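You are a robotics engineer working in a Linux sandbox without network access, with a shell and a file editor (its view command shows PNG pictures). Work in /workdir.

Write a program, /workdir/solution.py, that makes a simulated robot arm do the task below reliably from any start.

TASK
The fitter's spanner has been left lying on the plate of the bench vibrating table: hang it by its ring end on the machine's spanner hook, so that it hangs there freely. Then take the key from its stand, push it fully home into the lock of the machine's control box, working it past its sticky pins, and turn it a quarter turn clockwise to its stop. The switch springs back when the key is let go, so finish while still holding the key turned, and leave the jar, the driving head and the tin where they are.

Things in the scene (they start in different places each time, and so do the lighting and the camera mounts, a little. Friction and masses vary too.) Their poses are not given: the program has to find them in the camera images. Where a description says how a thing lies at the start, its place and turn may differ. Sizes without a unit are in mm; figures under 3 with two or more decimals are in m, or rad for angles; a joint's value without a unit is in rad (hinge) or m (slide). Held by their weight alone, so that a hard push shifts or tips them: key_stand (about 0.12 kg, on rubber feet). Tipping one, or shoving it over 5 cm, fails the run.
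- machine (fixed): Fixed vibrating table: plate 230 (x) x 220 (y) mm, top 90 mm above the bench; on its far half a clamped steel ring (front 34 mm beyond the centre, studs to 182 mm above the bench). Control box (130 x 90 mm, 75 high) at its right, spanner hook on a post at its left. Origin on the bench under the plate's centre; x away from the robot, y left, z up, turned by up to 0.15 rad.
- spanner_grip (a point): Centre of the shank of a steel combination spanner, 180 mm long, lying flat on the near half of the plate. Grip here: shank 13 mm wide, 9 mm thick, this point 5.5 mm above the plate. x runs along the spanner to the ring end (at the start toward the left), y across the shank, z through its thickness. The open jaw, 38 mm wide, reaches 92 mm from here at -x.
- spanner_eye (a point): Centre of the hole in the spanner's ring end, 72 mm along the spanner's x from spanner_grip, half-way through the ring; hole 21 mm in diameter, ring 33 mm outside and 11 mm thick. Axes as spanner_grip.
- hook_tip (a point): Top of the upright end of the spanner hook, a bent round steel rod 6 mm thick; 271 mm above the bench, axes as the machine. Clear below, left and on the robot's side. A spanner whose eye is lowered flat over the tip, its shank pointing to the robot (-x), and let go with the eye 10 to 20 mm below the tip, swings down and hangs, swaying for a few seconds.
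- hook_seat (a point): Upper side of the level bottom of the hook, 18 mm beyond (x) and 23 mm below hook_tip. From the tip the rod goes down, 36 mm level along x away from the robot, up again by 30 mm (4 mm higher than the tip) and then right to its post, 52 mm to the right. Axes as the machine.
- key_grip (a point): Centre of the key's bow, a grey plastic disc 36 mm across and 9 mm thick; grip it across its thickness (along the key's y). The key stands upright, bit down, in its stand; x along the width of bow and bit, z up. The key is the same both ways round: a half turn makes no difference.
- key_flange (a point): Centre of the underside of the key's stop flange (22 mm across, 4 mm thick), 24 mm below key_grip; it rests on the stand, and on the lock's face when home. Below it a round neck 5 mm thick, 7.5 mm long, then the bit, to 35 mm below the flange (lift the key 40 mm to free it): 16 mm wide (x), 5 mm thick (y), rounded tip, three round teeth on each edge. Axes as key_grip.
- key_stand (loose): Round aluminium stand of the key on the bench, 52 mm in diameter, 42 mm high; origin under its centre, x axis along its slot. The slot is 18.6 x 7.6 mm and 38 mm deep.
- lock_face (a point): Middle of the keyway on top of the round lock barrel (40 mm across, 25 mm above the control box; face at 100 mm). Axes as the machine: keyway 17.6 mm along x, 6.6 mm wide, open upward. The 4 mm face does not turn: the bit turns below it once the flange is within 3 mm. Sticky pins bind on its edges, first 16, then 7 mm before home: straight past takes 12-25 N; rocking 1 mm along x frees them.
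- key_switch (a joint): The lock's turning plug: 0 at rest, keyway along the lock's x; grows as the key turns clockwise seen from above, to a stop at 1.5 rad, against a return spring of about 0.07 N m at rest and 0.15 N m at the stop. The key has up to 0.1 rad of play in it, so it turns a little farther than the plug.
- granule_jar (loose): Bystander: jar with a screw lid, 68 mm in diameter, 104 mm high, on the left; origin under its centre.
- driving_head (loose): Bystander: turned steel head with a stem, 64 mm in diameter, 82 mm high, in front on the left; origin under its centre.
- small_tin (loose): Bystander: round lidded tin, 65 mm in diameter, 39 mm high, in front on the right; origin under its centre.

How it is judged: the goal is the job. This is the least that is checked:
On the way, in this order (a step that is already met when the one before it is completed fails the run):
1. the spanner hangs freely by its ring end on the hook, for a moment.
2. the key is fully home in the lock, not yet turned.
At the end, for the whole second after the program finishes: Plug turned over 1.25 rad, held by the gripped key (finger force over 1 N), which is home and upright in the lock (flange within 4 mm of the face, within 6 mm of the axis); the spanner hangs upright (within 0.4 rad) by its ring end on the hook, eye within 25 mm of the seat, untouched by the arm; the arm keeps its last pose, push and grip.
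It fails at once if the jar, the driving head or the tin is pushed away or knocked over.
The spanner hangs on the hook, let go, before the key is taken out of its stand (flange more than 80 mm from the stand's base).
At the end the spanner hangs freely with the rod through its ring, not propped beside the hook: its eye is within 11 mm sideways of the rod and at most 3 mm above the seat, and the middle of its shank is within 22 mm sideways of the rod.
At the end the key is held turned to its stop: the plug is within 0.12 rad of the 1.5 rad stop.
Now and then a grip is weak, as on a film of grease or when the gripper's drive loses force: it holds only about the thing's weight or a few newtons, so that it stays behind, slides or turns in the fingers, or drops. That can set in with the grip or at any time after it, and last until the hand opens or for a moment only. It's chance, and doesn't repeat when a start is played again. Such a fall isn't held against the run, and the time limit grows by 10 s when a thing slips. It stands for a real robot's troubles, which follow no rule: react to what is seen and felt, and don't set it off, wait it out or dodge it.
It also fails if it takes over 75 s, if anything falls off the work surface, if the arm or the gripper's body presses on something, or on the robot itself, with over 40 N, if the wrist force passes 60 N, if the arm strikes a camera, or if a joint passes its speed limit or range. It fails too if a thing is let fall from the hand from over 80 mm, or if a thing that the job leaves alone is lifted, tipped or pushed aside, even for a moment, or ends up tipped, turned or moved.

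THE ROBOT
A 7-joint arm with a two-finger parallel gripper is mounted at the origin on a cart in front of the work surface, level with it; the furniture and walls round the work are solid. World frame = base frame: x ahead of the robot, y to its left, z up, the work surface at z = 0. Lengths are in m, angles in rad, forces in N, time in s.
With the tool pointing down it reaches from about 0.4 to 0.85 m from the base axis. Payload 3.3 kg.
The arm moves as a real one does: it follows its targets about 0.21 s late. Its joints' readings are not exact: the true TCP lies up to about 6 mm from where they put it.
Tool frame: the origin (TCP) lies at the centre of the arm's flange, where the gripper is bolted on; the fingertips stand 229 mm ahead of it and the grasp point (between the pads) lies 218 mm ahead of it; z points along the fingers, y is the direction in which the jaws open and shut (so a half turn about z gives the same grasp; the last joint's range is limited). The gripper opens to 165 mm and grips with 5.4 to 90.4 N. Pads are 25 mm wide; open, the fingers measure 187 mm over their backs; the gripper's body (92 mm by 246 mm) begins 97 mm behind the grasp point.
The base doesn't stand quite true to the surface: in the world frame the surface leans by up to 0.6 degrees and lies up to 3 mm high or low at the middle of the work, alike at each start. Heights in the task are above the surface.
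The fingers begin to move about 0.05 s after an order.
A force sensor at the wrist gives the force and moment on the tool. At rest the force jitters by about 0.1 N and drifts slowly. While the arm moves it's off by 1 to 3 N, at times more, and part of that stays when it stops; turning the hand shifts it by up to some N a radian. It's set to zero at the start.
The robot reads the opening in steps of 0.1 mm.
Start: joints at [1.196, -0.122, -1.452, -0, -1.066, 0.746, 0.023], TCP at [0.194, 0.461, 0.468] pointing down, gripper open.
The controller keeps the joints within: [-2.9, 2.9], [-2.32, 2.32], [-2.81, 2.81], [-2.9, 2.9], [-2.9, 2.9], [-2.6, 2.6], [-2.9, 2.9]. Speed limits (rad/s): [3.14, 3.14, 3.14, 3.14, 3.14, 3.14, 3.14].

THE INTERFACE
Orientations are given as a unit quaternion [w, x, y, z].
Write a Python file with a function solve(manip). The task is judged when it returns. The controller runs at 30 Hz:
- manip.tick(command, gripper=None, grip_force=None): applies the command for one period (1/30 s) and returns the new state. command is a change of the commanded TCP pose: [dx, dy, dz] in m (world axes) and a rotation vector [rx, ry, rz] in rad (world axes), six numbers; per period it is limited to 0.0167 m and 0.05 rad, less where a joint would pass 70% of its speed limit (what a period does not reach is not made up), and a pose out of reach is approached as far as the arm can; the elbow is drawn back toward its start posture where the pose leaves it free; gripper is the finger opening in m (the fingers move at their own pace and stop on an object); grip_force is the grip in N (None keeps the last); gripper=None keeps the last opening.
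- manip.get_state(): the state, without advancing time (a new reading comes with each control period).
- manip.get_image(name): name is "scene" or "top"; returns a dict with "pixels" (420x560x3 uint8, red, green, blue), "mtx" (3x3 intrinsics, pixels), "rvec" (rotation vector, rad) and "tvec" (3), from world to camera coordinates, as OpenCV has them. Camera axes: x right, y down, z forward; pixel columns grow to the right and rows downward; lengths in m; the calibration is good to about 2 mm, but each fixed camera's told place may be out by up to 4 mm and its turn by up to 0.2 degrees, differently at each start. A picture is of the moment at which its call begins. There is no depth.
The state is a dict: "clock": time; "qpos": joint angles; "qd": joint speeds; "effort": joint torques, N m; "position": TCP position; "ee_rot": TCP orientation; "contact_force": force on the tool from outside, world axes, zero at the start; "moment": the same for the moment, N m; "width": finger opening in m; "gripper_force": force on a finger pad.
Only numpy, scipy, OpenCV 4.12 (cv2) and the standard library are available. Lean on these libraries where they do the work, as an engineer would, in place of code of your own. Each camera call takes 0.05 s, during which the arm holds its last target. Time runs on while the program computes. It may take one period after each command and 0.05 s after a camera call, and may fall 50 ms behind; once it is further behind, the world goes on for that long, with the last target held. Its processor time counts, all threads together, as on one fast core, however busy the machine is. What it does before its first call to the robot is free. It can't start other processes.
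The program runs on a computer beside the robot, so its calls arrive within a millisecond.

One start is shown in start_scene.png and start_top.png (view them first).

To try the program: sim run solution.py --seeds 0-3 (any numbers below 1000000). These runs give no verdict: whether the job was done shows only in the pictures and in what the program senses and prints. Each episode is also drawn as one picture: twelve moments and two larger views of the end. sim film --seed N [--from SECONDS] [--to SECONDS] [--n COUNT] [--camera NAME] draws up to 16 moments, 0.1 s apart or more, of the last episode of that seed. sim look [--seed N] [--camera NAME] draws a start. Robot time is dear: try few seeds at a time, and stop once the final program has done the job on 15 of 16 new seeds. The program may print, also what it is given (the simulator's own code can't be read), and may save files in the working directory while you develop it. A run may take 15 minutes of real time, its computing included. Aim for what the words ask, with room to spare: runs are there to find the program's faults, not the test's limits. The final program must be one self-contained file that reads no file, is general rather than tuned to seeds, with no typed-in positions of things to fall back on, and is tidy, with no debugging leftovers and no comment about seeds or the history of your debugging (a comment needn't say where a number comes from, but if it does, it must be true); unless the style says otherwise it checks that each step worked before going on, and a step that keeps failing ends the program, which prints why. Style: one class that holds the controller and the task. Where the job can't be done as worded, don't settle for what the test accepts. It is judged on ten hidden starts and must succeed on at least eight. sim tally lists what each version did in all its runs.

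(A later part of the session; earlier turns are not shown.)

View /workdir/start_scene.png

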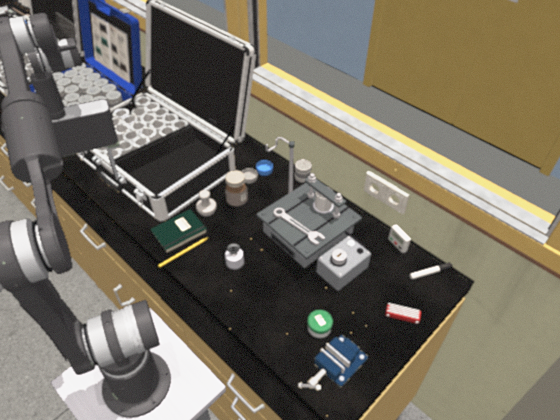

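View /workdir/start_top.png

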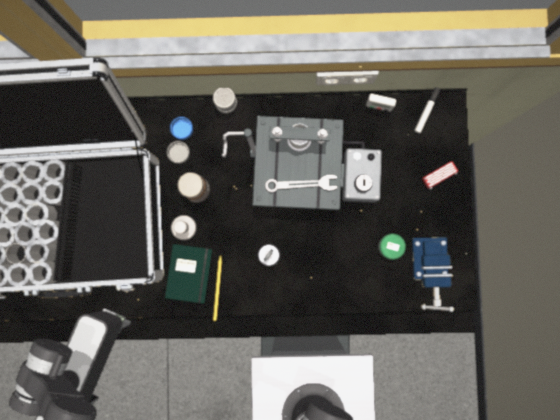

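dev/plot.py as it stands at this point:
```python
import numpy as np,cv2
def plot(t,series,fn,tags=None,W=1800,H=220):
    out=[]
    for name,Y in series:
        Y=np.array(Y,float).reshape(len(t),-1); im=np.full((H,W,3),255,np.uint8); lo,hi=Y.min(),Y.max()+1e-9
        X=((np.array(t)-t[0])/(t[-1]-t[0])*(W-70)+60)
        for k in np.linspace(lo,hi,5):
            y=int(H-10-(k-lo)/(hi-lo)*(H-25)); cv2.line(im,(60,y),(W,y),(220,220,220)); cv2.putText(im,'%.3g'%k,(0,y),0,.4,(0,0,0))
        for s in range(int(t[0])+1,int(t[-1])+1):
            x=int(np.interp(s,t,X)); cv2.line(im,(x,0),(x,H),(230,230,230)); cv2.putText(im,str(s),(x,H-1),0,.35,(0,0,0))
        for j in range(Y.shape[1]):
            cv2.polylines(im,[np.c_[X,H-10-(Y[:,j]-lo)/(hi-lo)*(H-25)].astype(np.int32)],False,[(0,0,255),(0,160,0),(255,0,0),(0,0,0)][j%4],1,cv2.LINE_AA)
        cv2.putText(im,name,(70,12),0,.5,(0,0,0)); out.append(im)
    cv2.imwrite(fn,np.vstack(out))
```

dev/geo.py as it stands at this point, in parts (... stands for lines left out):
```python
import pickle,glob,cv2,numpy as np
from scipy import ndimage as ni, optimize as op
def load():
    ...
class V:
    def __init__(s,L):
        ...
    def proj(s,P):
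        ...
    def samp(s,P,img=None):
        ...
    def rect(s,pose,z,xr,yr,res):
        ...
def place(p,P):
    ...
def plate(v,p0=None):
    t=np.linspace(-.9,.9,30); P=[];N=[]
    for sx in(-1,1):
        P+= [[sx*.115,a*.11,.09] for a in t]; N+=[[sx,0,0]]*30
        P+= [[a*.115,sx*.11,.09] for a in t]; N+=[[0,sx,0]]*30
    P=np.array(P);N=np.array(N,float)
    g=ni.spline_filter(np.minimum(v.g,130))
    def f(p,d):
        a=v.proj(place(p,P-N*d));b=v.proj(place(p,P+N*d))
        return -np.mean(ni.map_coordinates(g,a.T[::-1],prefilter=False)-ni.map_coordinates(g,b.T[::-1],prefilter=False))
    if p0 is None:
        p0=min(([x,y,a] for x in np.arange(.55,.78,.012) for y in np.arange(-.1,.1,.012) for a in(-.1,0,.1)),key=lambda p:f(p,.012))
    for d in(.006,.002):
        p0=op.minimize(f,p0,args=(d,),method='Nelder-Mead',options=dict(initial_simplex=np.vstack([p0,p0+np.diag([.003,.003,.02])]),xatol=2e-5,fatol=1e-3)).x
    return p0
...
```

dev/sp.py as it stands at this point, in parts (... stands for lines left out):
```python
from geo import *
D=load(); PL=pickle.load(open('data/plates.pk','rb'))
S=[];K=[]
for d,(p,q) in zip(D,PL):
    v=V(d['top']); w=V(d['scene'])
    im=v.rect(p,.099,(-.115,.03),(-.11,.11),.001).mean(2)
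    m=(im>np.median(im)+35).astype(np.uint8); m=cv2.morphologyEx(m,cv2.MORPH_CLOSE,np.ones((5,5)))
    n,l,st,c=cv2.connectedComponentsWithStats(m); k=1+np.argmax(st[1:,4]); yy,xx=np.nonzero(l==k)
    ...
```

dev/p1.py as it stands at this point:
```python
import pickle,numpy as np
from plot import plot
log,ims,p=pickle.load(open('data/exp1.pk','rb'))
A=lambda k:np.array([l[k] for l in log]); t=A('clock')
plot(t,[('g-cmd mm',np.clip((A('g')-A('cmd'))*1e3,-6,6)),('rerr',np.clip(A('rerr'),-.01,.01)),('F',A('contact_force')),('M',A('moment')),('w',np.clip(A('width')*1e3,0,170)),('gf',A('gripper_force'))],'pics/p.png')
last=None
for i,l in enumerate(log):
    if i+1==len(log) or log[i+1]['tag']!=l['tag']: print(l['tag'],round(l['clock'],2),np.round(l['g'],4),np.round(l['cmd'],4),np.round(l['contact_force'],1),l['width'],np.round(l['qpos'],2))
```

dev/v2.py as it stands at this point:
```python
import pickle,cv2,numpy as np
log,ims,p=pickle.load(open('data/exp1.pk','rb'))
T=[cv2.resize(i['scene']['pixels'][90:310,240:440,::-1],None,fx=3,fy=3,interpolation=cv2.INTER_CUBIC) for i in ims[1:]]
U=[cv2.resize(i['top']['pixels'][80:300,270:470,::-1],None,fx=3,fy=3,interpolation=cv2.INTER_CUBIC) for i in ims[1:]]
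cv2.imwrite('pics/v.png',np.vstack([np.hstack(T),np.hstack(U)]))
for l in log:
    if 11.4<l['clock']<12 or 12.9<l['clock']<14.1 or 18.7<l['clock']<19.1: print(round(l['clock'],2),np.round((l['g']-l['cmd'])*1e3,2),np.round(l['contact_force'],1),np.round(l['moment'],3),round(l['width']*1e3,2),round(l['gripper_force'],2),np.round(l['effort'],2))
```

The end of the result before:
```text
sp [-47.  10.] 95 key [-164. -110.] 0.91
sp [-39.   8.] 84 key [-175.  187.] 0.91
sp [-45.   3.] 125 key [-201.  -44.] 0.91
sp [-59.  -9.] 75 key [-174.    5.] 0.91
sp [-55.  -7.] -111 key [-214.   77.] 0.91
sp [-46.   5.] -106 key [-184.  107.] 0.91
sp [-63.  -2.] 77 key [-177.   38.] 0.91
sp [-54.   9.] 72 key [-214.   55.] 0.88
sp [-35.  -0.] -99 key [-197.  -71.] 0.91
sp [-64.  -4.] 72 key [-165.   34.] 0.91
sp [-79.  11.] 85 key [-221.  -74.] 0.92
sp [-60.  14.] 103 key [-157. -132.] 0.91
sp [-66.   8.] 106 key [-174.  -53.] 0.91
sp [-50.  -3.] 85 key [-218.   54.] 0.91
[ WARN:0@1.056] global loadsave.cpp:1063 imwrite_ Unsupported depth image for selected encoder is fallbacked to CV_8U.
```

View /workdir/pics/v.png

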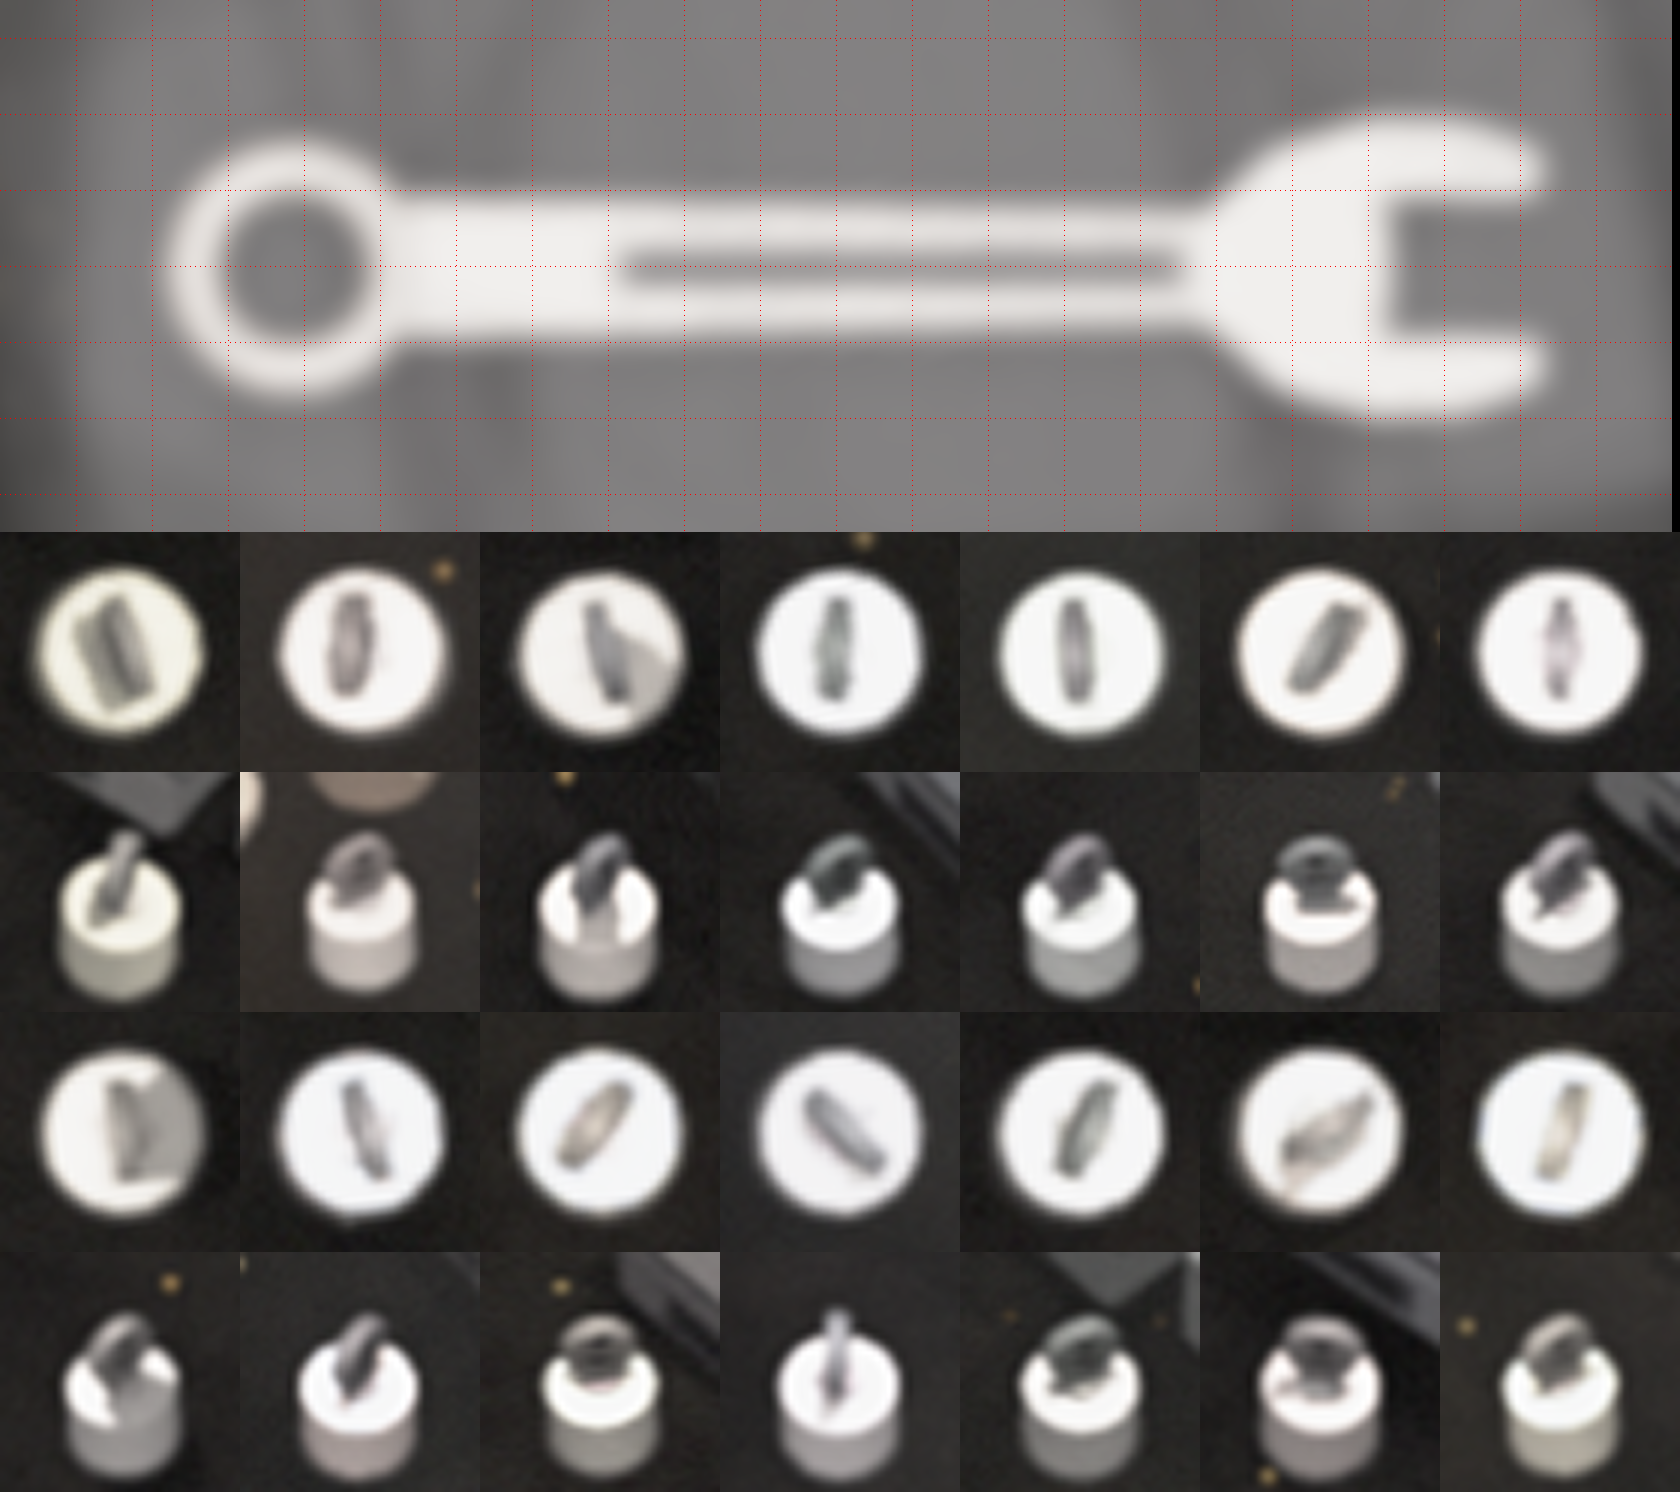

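```bash
cd /workdir; cat > solution.py <<'E'
"""Hang the spanner on its hook, then push the key home in the lock and hold it turned."""
from types import SimpleNamespace

import cv2
import numpy as np
from scipy import ndimage, optimize
from scipy.spatial.transform import Rotation

DT = 1 / 30
GRASP_REACH = 0.218
TIP_REACH = 0.011
SPEED = 0.40
TURN_SPEED = 1.3
FIRM_GRIP = 70.0

PLATE_Z = 0.090
LOCK = np.array([-0.045, -0.168, 0.100])
HOOK_TIP = np.array([-0.022, 0.168, 0.271])
POST = np.array([0.030, 0.117, 0.285])
EYE = 0.072
SPANNER_MID = 0.0055
STAND_Z = 0.042
BOW_ABOVE_FLANGE = 0.024
BIT = 0.035
KEY_HOLD = 0.019
SAFE_Z = 0.315


def turned(yaw, tilt=0.0):
    return Rotation.from_euler("ZY", [yaw, tilt]).as_matrix()


def transform(origin, yaw):
    matrix = np.eye(4)
    matrix[:3, :3], matrix[:3, 3] = turned(yaw), origin
    return matrix


def wrap(angle, period=2 * np.pi):
    return (angle + period / 2) % period - period / 2


def machine_look(x, y):
    plate = (abs(x) < 0.115) & (abs(y) < 0.110)
    box = (abs(x + 0.025) < 0.065) & (abs(y + 0.168) < 0.045)
    return np.where((abs(x) < 0.14) & (y < 0.135) & (y > -0.235), plate | box, np.nan)


def spanner_look(x, y):
    eye = np.hypot(x - EYE, y)
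    jaw = (np.hypot((x + 0.076) / 0.026, y / 0.020) < 1) & (x > -0.092)
    steel = ((abs(y) < 0.008) & (abs(x) < 0.060)) | (eye < 0.0165) | jaw
    steel &= (eye > 0.0105) & ~((x < -0.073) & (abs(y) < 0.0085))
    groove = (abs(y) < 0.002) & (abs(x + 0.008) < 0.036)
    near = (abs(x) < 0.098) & (abs(y) < np.where(abs(x) > 0.05, 0.025, 0.016))
    return np.where(near, steel - 0.6 * groove, np.nan)


def stand_look(x, y):
    radius = np.hypot(x, y)
    return np.where(radius < 0.036, (radius < 0.026) - 0.5 * (radius < 0.010), np.nan)


def grid(half_x, half_y, step):
    nx, ny = int(half_x / step), int(half_y / step)
    return np.meshgrid(np.arange(-nx, nx + 1) * step, np.arange(-ny, ny + 1) * step, indexing="ij")


def pattern(look, reach, step):
    x, y = grid(reach, reach, step)
    shade = look(x, y)
    keep = np.isfinite(shade)
    return np.c_[x[keep], y[keep], np.zeros(keep.sum())], shade[keep]


def sample(view, points):
    pixel = points @ view.matrix[:, :3].T + view.matrix[:, 3]
    rows, columns = pixel[..., 1] / pixel[..., 2], pixel[..., 0] / pixel[..., 2]
    return ndimage.map_coordinates(view.grey, [rows, columns], order=1, mode="nearest")


def likeness(view, points, shade):
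    return np.corrcoef(sample(view, points), shade)[0, 1]


def maximise(score, start, steps):
    start, steps = np.asarray(start, float), np.asarray(steps, float)
    simplex = np.vstack([np.zeros(len(start)), np.eye(len(start))])
    fit = optimize.minimize(lambda u: -score(start + u * steps), simplex[0], method="Nelder-Mead",
                            options={"initial_simplex": simplex, "xatol": 0.02, "fatol": 1e-3})
    return start + fit.x * steps, -fit.fun


def search(view, look, reach, centre, half, yaws, step):
    x, y = grid(half[0] + reach, half[1] + reach, step)
    image = sample(view, np.stack([x, y, 0 * x], -1) + centre).astype(np.float32)
    u, v = grid(reach, reach, step)
    best = (-1.0, None)
    for yaw in yaws:
        shade = look(u * np.cos(yaw) + v * np.sin(yaw), v * np.cos(yaw) - u * np.sin(yaw))
        scores = cv2.matchTemplate(image, np.nan_to_num(shade).astype(np.float32), cv2.TM_CCOEFF_NORMED,
                                   mask=np.isfinite(shade).astype(np.uint8))
        _, score, _, (j, i) = cv2.minMaxLoc(np.nan_to_num(scores, posinf=0.0))
        if score > best[0]:
            at = (i + u.shape[0] // 2, j + u.shape[1] // 2)
            best = (score, [x[at] + centre[0], y[at] + centre[1], yaw])
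    points, shade = pattern(look, reach, step * 0.6)
    return maximise(lambda p: likeness(view, points @ turned(p[2]).T + [p[0], p[1], centre[2]], shade),
                    best[1], [step, step, 0.04])


class Fitter:
    def __init__(self, manip):
        self.manip = manip
        self.state = manip.get_state()
        self.machine_seen = {}
        self.origin, self.yaw = np.zeros(3), 0.0
        self.goal = self.sent = None

    def say(self, text):
        print(f"{self.state['clock']:5.1f} s  {text}")

    # ---- seeing
    def look(self, camera, frames=2):
        shots = [self.manip.get_image(camera) for _ in range(frames)]
        shot = shots[0]
        matrix = shot["mtx"] @ np.c_[cv2.Rodrigues(np.asarray(shot["rvec"], float))[0], np.ravel(shot["tvec"])]
        grey = np.mean([cv2.cvtColor(s["pixels"], cv2.COLOR_RGB2GRAY) for s in shots], 0)
        return SimpleNamespace(grey=grey, matrix=matrix @ self.machine_seen.get(camera, np.eye(4)))

    def fit_plate(self, view, start):
        along = np.linspace(-0.9, 0.9, 40)
        side = np.ones_like(along)
        edge = np.vstack([np.c_[s * side, along] for s in (-1, 1)] + [np.c_[along, s * side] for s in (-1, 1)])
        outward = np.c_[np.trunc(edge), np.zeros(len(edge))]
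        edge = np.c_[edge * [0.115, 0.110], np.zeros(len(edge))]

        def contrast(pose, gap):
            inner, outer = (sample(view, (edge + s * gap * outward) @ turned(pose[2]).T + [*pose[:2], PLATE_Z])
                            for s in (-1, 1))
            return np.mean(np.minimum(inner, ceiling) - np.minimum(outer, ceiling))

        ceiling = 1.1 * np.median(sample(view, 0.8 * edge @ turned(start[2]).T + [*start[:2], PLATE_Z]))
        for gap in (0.007, 0.0025):
            start, score = maximise(lambda pose: contrast(pose, gap), start, [0.003, 0.003, 0.02])
        return start

    def find_machine(self):
        top, scene = self.look("top", 3), self.look("scene", 3)
        pose, score = search(top, machine_look, 0.26, np.array([0.63, 0.0, PLATE_Z]), (0.2, 0.25),
                             np.linspace(-0.16, 0.16, 5), 0.008)
        if score < 0.5:
            raise RuntimeError("the machine is not to be seen")
        pose = self.fit_plate(top, pose)
        self.origin, self.yaw = np.array([*pose[:2], 0.0]), pose[2]
        for name, view, fit in (("top", top, pose), ("scene", scene, self.fit_plate(scene, pose))):
            self.machine_seen[name] = transform([*fit[:2], 0.0], fit[2])
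            view.matrix = view.matrix @ self.machine_seen[name]
        self.say(f"machine {pose.round(4)} {score:.2f}")
        return top

    def find_spanner(self, view, floor, centre, half):
        pose, score = search(view, spanner_look, 0.102, np.array([*centre, floor + 0.009]), half,
                             np.arange(-np.pi, np.pi, np.pi / 30), 0.003)
        self.say(f"spanner {pose.round(4)} {score:.2f}")
        return SimpleNamespace(at=np.array([*pose[:2], floor + SPANNER_MID]), yaw=wrap(pose[2]), score=score)

    def find_key(self, view):
        pose, score = search(view, stand_look, 0.038, np.array([-0.2, 0.0, STAND_Z]), (0.12, 0.32), [0.0], 0.002)
        if score < 0.7:
            raise RuntimeError("the key's stand is not to be seen")
        x, y = grid(0.016, 0.003, 0.001)
        bow = np.c_[x.ravel(), y.ravel(), np.zeros(x.size)][abs(x.ravel()) > 0.007]
        centre = np.array([*pose[:2], STAND_Z + BOW_ABOVE_FLANGE + 0.006])
        yaws = np.radians(np.arange(-90, 90))
        shade = [sample(view, bow @ turned(yaw).T + centre).mean() for yaw in yaws]
        yaw = yaws[np.argmin(ndimage.gaussian_filter1d(shade, 4, mode="wrap"))]
        self.say(f"key {pose[:2].round(4)} {np.degrees(yaw):.0f} {score:.2f}")
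        return SimpleNamespace(at=np.array([*pose[:2], STAND_Z]), yaw=yaw)

    # ---- moving
    def flange_pose(self, pose):
        attitude = Rotation.from_euler("ZY", [self.yaw + pose[3], np.pi + pose[4]])
        return self.origin + turned(self.yaw) @ pose[:3] - attitude.apply([0, 0, GRASP_REACH]), attitude

    def hand(self):
        attitude = Rotation.from_quat(self.state["ee_rot"], scalar_first=True)
        return (self.state["position"] + attitude.apply([0, 0, GRASP_REACH]) - self.origin) @ turned(self.yaw)

    def take_over(self):
        for _ in range(3):
            self.state = self.manip.tick(np.zeros(6))
        attitude = Rotation.from_quat(self.state["ee_rot"], scalar_first=True)
        self.sent = self.state["position"], attitude
        ahead = attitude.apply([-1, 0, 0])
        self.goal = np.r_[self.hand(), np.arctan2(ahead[1], ahead[0]) - self.yaw, 0.0]

    def step(self, goal=None, width=None, grip=None):
        if goal is not None:
            self.goal = np.array(goal, float)
        position, attitude = self.flange_pose(self.goal)
        shift, turn = position - self.sent[0], (attitude * self.sent[1].inv()).as_rotvec()
        share = 1 / max(1.0, np.linalg.norm(shift) / 0.0165, np.linalg.norm(turn) / 0.049)
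        self.sent = self.sent[0] + share * shift, Rotation.from_rotvec(share * turn) * self.sent[1]
        self.state = self.manip.tick(share * np.r_[shift, turn], gripper=width, grip_force=grip)

    def wait(self, seconds):
        for _ in range(round(seconds / DT)):
            self.step()

    def settle(self, within=0.0004):
        for _ in range(24):
            self.step()
            if np.linalg.norm(self.hand() - self.goal[:3]) < within:
                break

    def move(self, at=None, yaw=None, tilt=None, speed=SPEED, width=None):
        start, end = self.goal.copy(), self.goal.copy()
        for part, value in ((slice(0, 3), at), (3, yaw), (4, tilt)):
            if value is not None:
                end[part] = value
        distance = np.linalg.norm(self.flange_pose(end)[0] - self.flange_pose(start)[0])
        seconds = max(np.pi / 2 * max(distance / speed, np.linalg.norm((end - start)[3:]) / TURN_SPEED),
                      2 * np.sqrt(distance))
        count = int(seconds / DT) + 1
        for i in range(1, count + 1):
            self.step(start + (end - start) * (1 - np.cos(np.pi * i / count)) / 2, width)

    def tare(self):
        readings = []
        for _ in range(4):
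            self.step()
            readings.append(np.r_[self.state["contact_force"], self.state["moment"]])
        self.zero = np.mean(readings, 0)

    def load(self, lever=0.24):
        force, moment = (np.r_[self.state["contact_force"], self.state["moment"]] - self.zero).reshape(2, 3) @ turned(self.yaw)
        return np.array([-moment[1] / lever, moment[0] / lever, force[2], moment[2]])

    def feel(self, direction, distance, speed, threshold):
        direction = np.asarray(direction, float)
        end = self.goal[:3] + direction * distance
        for i in range(int(distance / speed / DT) + 9):
            left = (end - self.goal[:3]) @ direction
            self.step(self.goal + np.r_[direction * min(speed * DT, left), 0, 0])
            if -self.load()[:3] @ direction > threshold:
                self.goal[:3] += direction * ((self.hand() - self.goal[:3]) @ direction)
                return True
        return False

    def jaws(self, width, grip=None, speed=0.2):
        start = self.state["width"]
        for opening in np.linspace(start, width, int(abs(width - start) / speed / DT) + 2)[1:]:
            self.step(width=opening, grip=grip)
        for i in range(20):
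            before = self.state["width"]
            self.step()
            if i > 2 and abs(self.state["width"] - before) < 0.0002:
                break
        return self.state["width"]

    # ---- the task
    def shift_origin(self, shift):
        self.origin = self.origin + turned(self.yaw) @ shift
        self.goal[:3] -= shift

    def centre_on_barrel(self, yaw):
        above = LOCK + [0, 0, TIP_REACH + 0.008]
        self.move(above, yaw, width=0.066)
        self.settle(0.002)
        self.tare()
        if self.feel([0, 0, -1], 0.018, 0.04, 5.0):
            raise RuntimeError("a finger landed on the lock's barrel")
        self.tare()
        across = turned(yaw)[:, 1]
        start = self.state["width"]
        for i in range(60):
            self.goal[:3] += across * (0.15 * (self.hand() - self.goal[:3]) @ across + 4e-5 * self.load()[:3] @ across)
            self.step(width=max(start - 0.06 * DT * i, 0.02), grip=10.0)
            if i > 24 and abs(self.load()[:3] @ across) < 1.0 and self.state["gripper_force"] > 5:
                break
        if not 0.030 < self.state["width"] < 0.043:
            raise RuntimeError("the fingers did not close on the lock's barrel")
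        shift = across * ((self.hand() - LOCK) @ across)
        self.say(f"barrel {shift.round(4)} {self.state['width']:.4f} {self.load().round(2)}")
        self.shift_origin(shift)
        self.jaws(0.055)
        self.move(above)

    def register(self, side):
        self.move(np.r_[self.goal[:2], SAFE_Z], width=0.0)
        self.move(np.array([-0.16, 0.0, SAFE_Z]), 0.35)
        self.move(LOCK + [0, 0, TIP_REACH + 0.012], 0.0)
        self.settle(0.001)
        self.tare()
        if not self.feel([0, 0, -1], 0.025, 0.018, 3.0):
            raise RuntimeError("the lock's face is not where it was seen")
        self.say(f"face {self.hand().round(4)}")
        self.shift_origin(np.array([0, 0, self.hand()[2] - TIP_REACH - LOCK[2]]))
        self.move(LOCK + [0, 0, TIP_REACH + 0.008])
        self.centre_on_barrel(0.0)
        self.centre_on_barrel(side * np.pi / 2)

    def clear_tilt(self, at, yaw):
        post = np.c_[np.tile(POST[:2], (30, 1)), np.linspace(0, POST[2], 30)]

        def gap(tilt):
            local = (post - at) @ turned(yaw, tilt)
            return np.linalg.norm(np.maximum(abs(local - [0, 0, 0.16]) - [0.046, 0.123, 0.063], 0), axis=1).min()

        return max(np.linspace(-0.3, 0.3, 13), key=lambda tilt: min(gap(tilt), 0.022) - 0.001 * abs(tilt))

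    def pick_spanner(self, spanner):
        floor = spanner.at[2] - SPANNER_MID
        above = np.r_[spanner.at[:2], floor + TIP_REACH + 0.018]
        tilt = self.clear_tilt(above, spanner.yaw)
        self.move(np.r_[self.goal[:2], 0.15])
        self.move(np.r_[above[:2], 0.15], spanner.yaw, tilt, width=0.034)
        self.move(above)
        self.settle(0.002)
        self.tare()
        if not self.feel([0, 0, -1], 0.03, 0.022, 3.0):
            raise RuntimeError("no plate")
        touch = self.hand()
        self.say(f"plate {touch.round(4)} tilt {tilt:.2f}")
        self.move(touch + [0, 0, 0.0008])
        width = self.jaws(0.0, FIRM_GRIP, 0.08)
        self.say(f"spanner width {width:.4f} {self.hand().round(4)}")
        self.drop = TIP_REACH * np.cos(tilt) + 0.0125 * abs(np.sin(tilt)) + 0.0008 - SPANNER_MID

    def hang_spanner(self):
        self.move(np.r_[self.goal[:2], HOOK_TIP[2] + 0.03])
        self.snap("lifted")
        over = HOOK_TIP + [-EYE, 0, self.drop + 0.016]
        self.move(over + [0, 0, 0.008], 0.0)
        self.move(over)
        self.settle()
        self.snap("hover")
        self.tare()
        hit = self.feel([0, 0, -1], 0.029, 0.025, 2.5)
        self.say(f"lowered {hit} {self.hand().round(4)}")
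        centre = self.goal[:3].copy()
        for d in ([-1, 0, 0], [1, 0, 0], [0, 1, 0], [0, -1, 0]):
            self.tare()
            hit = self.feel(d, 0.016, 0.012, 0.7)
            self.say(f"probe {d} {hit} {((self.hand() - centre) * 1000).round(1)}")
            self.move(centre)
            self.settle()
        self.jaws(0.05)
        self.move(self.goal[:3] + [-0.04, 0, 0.03])
        for i in range(8):
            self.snap("hang")
            self.wait(0.2)

    def snap(self, tag):
        pass

    def pick_key(self, key):
        at = key.at + [0, 0, KEY_HOLD]
        self.move(np.r_[at[:2], self.goal[2]], key.yaw, 0.0, width=0.032)
        self.move(at + [0, 0, 0.04])
        self.move(at, speed=0.1)
        self.settle()
        self.snap("key")
        self.tare()
        width = self.jaws(0.0, FIRM_GRIP, 0.05)
        self.say(f"key width {width:.4f} {self.load().round(2)}")
        self.move(at + [0, 0, 0.045], speed=0.08)
        self.move(np.r_[at[:2], 0.175])
        self.snap("keyup")

    def insert_key(self):
        home = LOCK[2] + KEY_HOLD
        self.move(np.r_[LOCK[:2], 0.175], 0.0)
        self.move(np.r_[LOCK[:2], home + BIT + 0.006])
        self.settle()
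        self.snap("overlock")
        self.tare()
        centre = self.goal[:2].copy()
        for i in range(240):
            hand, load = self.hand(), self.load(0.27)
            depth = home + BIT - hand[2]
            centre += 3e-5 * np.clip(load[:2], -8, 8)
            rock = 0.0015 * np.sin(2 * np.pi * 1.5 * i * DT) * (depth > 0.012)
            self.step([centre[0] + rock, centre[1], hand[2] - 0.0025, 0, 0])
            if hand[2] < home + 0.003 and load[2] > 7 and abs(self.hand()[2] - hand[2]) < 2e-5:
                break
        self.goal[:2] = centre
        self.wait(0.4)
        self.say(f"inserted {((self.hand() - [*LOCK[:2], home]) * 1000).round(1)} {self.load().round(2)}")

    def turn_key(self):
        offset = np.r_[self.hand()[:2] - LOCK[:2], 0]
        z = self.hand()[2] - 0.0008
        centre = LOCK[:2].copy()
        yaw = 0.0
        while yaw > -1.8:
            load = self.load()
            if load[3] > 0.5:
                break
            yaw -= DT * (0.9 if yaw > -1.35 else 0.25)
            centre += 3e-5 * np.clip(load[:2], -8, 8)
            self.step([*(centre + (turned(yaw) @ offset)[:2]), z, yaw, 0])
        self.wait(1.5)
        self.say(f"turned {yaw:.3f} {self.load().round(2)} {self.state['width']:.4f}")

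    def run(self):
        top = self.find_machine()
        spanner = self.find_spanner(top, PLATE_Z, (-0.04, 0.0), (0.07, 0.06))
        key = self.find_key(top)
        self.take_over()
        self.register(np.sign(spanner.yaw))
        self.pick_spanner(spanner)
        self.hang_spanner()
        self.pick_key(key)
        self.insert_key()
        self.turn_key()


def solve(manip):
    try:
        Fitter(manip).run()
    except RuntimeError as reason:
        print("Stopped:", reason)
E
cat > dev/off.py <<'E'
import sys,time; sys.path.insert(0,'/workdir')
from solution import *
from geo import load
import pickle
PL=pickle.load(open('data/plates.pk','rb'))
for d,(p,q) in zip(load(),PL):
    class M:
        n=0
        def get_state(s): return d['state']
        def get_image(s,c): s.n+=1; return d[c][s.n%4]
    f=Fitter(M()); t=time.process_time(); top=f.find_machine(); f.find_spanner(top,PLATE_Z,(-.04,0),(.07,.06)); f.find_key(top); print('   ',time.process_time()-t,(f.origin[:2]-p[:2]).round(4),round(f.yaw-p[2],4),(f.machine_seen['scene'][:2,3]-q[:2]).round(4))
E
python3 dev/off.py
cat > dev/run.py <<'E'
import sys,pickle,os,time; sys.path.insert(0,'/workdir')
from solution import *
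class Dev(Fitter):
    def __init__(s,m): super().__init__(m); s.log=[]; s.snaps=[]; s.zero=np.zeros(6)
    def step(s,*a,**k):
        super().step(*a,**k); s.log.append(dict(s.state,goal=s.goal.copy(),hand=s.hand(),load=s.load()))
    def snap(s,tag): s.snaps.append((tag,s.state['clock'],s.goal.copy(),s.hand(),s.look('scene',1),s.look('top',1)))
def solve(m):
    f=Dev(m)
    try: f.run()
    except RuntimeError as e: print('Stopped',e)
    finally:
        n='/workdir/data/run_%d.pk'%os.getpid(); print(n); pickle.dump((f.log,f.snaps),open(n,'wb'))
E
```

```text
  0.0 s  machine [0.647  0.0701 0.1328] 0.85
  0.0 s  spanner [-0.0476  0.0108  1.6662] 0.89
  0.0 s  key [-0.1636 -0.1098] 16 0.90
    0.28561174999999994 [-0.      0.0001] -0.0004 [ 0.0005 -0.0002]
  0.0 s  machine [ 0.6677 -0.007  -0.1092] 0.84
  0.0 s  spanner [-0.0389  0.0087  1.4664] 0.89
  0.0 s  key [-0.1747  0.1867] -5 0.90
    0.27738467199999994 [-0. -0.] -0.0004 [ 0.0003 -0.    ]
  0.0 s  machine [ 0.6288  0.0197 -0.1424] 0.81
  0.0 s  spanner [-0.0449  0.0031  2.1899] 0.85
  0.0 s  key [-0.2014 -0.0442] 17 0.90
    0.277431062 [0.0001 0.0001] -0.0001 [ 0.0004 -0.    ]
  0.0 s  machine [ 0.6395  0.067  -0.0989] 0.85
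  0.0 s  spanner [-0.0587 -0.009   1.3016] 0.90
  0.0 s  key [-0.1738  0.0054] -3 0.91
    0.2762383610000001 [-0.0001 -0.0001] -0.0002 [ 0.0001 -0.0001]
  0.0 s  machine [ 0.6661  0.0558 -0.0724] 0.83
  0.0 s  spanner [-0.0551 -0.0072 -1.9348] 0.90
  0.0 s  key [-0.2143  0.0769] 3 0.91
    0.2793967569999998 [-0.0001 -0.    ] 0.0008 [0.0003 0.    ]
  0.0 s  machine [ 0.6575 -0.0022 -0.1505] 0.83
  0.0 s  spanner [-0.0454  0.0052 -1.8478] 0.89
  0.0 s  key [-0.184  0.107] -33 0.90
    0.284247138 [-0.0001  0.0001] -0.0006 [0.0003 0.    ]
  0.0 s  machine [ 0.633  -0.0095  0.0231] 0.84
  0.0 s  spanner [-0.0631 -0.002   1.3373] 0.90
  0.0 s  key [-0.1768  0.0385] -3 0.92
    0.2817147050000002 [ 0.     -0.0001] -0.0005 [-0.0001 -0.    ]
  0.0 s  machine [ 0.6435  0.0015 -0.1251] 0.83
  0.0 s  spanner [-0.0545  0.009   1.2621] 0.89
  0.0 s  key [-0.2142  0.0549] 7 0.87
    0.2831075489999999 [0. 0.] -0.0003 [ 0.0004 -0.0001]
  0.0 s  machine [ 0.6619  0.0222 -0.1305] 0.85
  0.0 s  spanner [-3.5000e-02 -4.0000e-04 -1.7301e+00] 0.89
  0.0 s  key [-0.1971 -0.0715] 18 0.91
    0.28379584899999966 [0. 0.] -0.0011 [0.0001 0.    ]
  0.0 s  machine [ 0.6602  0.0507 -0.0672] 0.86
  0.0 s  spanner [-0.0635 -0.0037  1.2544] 0.90
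  0.0 s  key [-0.1646  0.0343] -37 0.91
    0.2935874959999998 [-0. -0.] 0.0002 [0.0003 0.0001]
  0.0 s  machine [ 0.6524  0.0031 -0.0369] 0.82
  0.0 s  spanner [-0.079   0.0107  1.489 ] 0.91
  0.0 s  key [-0.221  -0.0737] 43 0.92
    0.2909035649999998 [ 0.     -0.0001] -0.0 [0.0006 0.    ]
  0.0 s  machine [ 0.6564  0.0607 -0.0825] 0.84
  0.0 s  spanner [-0.0599  0.0137  1.7974] 0.89
  0.0 s  key [-0.1571 -0.1326] -25 0.91
    0.28635368900000024 [0.     0.0001] -0.0012 [-0.0001  0.0001]
  0.0 s  machine [ 0.6695 -0.      0.0787] 0.76
  0.0 s  spanner [-0.0658  0.008   1.8546] 0.90
  0.0 s  key [-0.1736 -0.0526] -57 0.91
    0.27062957700000023 [-0.     -0.0002] 0.0004 [0.0002 0.0001]
  0.0 s  machine [0.6415 0.068  0.0838] 0.86
  0.0 s  spanner [-0.0499 -0.0034  1.4836] 0.89
  0.0 s  key [-0.2184  0.054 ] -19 0.90
    0.27749472200000014 [ 0.0001 -0.0001] -0.0001 [ 0.0002 -0.0002]
```

```bash
cd /workdir; cat > dev/p2.py <<'E'
import pickle,numpy as np,sys,glob,os,cv2
from plot import plot
f=sys.argv[1] if sys.argv[1]!='-' else max(glob.glob('data/run_*.pk'),key=os.path.getmtime)
log,snaps=pickle.load(open(f,'rb'))
a,b=map(float,sys.argv[2:4]); log=[l for l in log if a<=l['clock']<=b]
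A=lambda k:np.array([l[k] for l in log]); t=A('clock')
plot(t,[('hand-goal mm',np.clip((A('hand')-A('goal')[:,:3])*1e3,-5,5)),('z',A('hand')[:,2]*1e3),('xy-last',np.clip((A('hand')[:,:2]-A('hand')[-1,:2])*1e3,-6,6)),('load',A('load')[:,:3]),('Mz',A('load')[:,3]),('w',np.clip(A('width')*1e3,0,70)),('gf',A('gripper_force'))],'pics/p.png',H=190)
T=[]
for tag,c,g,h,s,tp in snaps:
    ims=[]
    for v in(s,tp):
        u=v.matrix@np.r_[h-[0,0,.02],1]; u=u[:2]/u[2]
        im=cv2.resize(cv2.getRectSubPix(v.grey.astype(np.float32),(130,130),tuple(u)),(325,325),interpolation=cv2.INTER_CUBIC); im=np.clip(im,0,255).astype(np.uint8); cv2.putText(im,'%s %.1f'%(tag,c),(5,15),0,.5,255); ims.append(im)
    T.append(np.vstack(ims))
while len(T)%6: T.append(T[0]*0)
if T: cv2.imwrite('pics/v.png',np.vstack([np.hstack(T[i:i+6]) for i in range(0,len(T),6)]))
E
sim run dev/run.py --seeds 0 --film; python3 dev/p2.py - 0 99
```

View /workdir/pics/p.png

View /workdir/pics/v.png

```text
seed 0: ran (61.15 s, 0.35 s of it while the program computed)
  peaks (forces smoothed over 0.04 s; joint_speed as a share of its limit): {'wrist_N': 11.28, 'joint_speed': 0.43}
  printed:
      0.0 s  machine [ 0.6575 -0.0022 -0.1504] 0.83
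      0.0 s  spanner [-0.0454  0.0052 -1.8482] 0.89
      0.0 s  key [-0.184  0.107] -33 0.90
      6.2 s  face [-0.0445 -0.1684  0.1123]
      9.7 s  barrel [0.     0.0033 0.    ] 0.0340 [0.34 3.73 5.38 0.44]
     16.0 s  barrel [-0.0006 -0.     -0.    ] 0.0340 [ 5.44 -0.95 -9.87  0.36]
     20.4 s  plate [-0.0464  0.0045  0.1006] tilt 0.00
     21.0 s  spanner width 0.0144 [-0.0486  0.004   0.1019]
     26.9 s  lowered False [-0.0937  0.1676  0.2676]
     28.1 s  probe [-1, 0, 0] True [-9.3 -0.3  2.7]
     30.0 s  probe [1, 0, 0] True [ 5.9 -1.1  2.5]
     32.1 s  probe [0, 1, 0] True [0.3 8.2 2.5]
     34.0 s  probe [0, -1, 0] True [ 0.2 -7.4  2.6]
     42.4 s  key width 0.0087 [-0.06 -0.05 -0.2  -0.  ]
     54.9 s  inserted [ 0.4 -0.4 44.2] [ 0.04 -0.01  0.05  0.  ]
     59.7 s  turned -1.808 [-0.25 -0.39 -0.04  0.01] 0.0087
    /workdir/data/run_1254.pk
seed 0 drawn, picture: /workdir/pics/film_16_0.png
1 run
```

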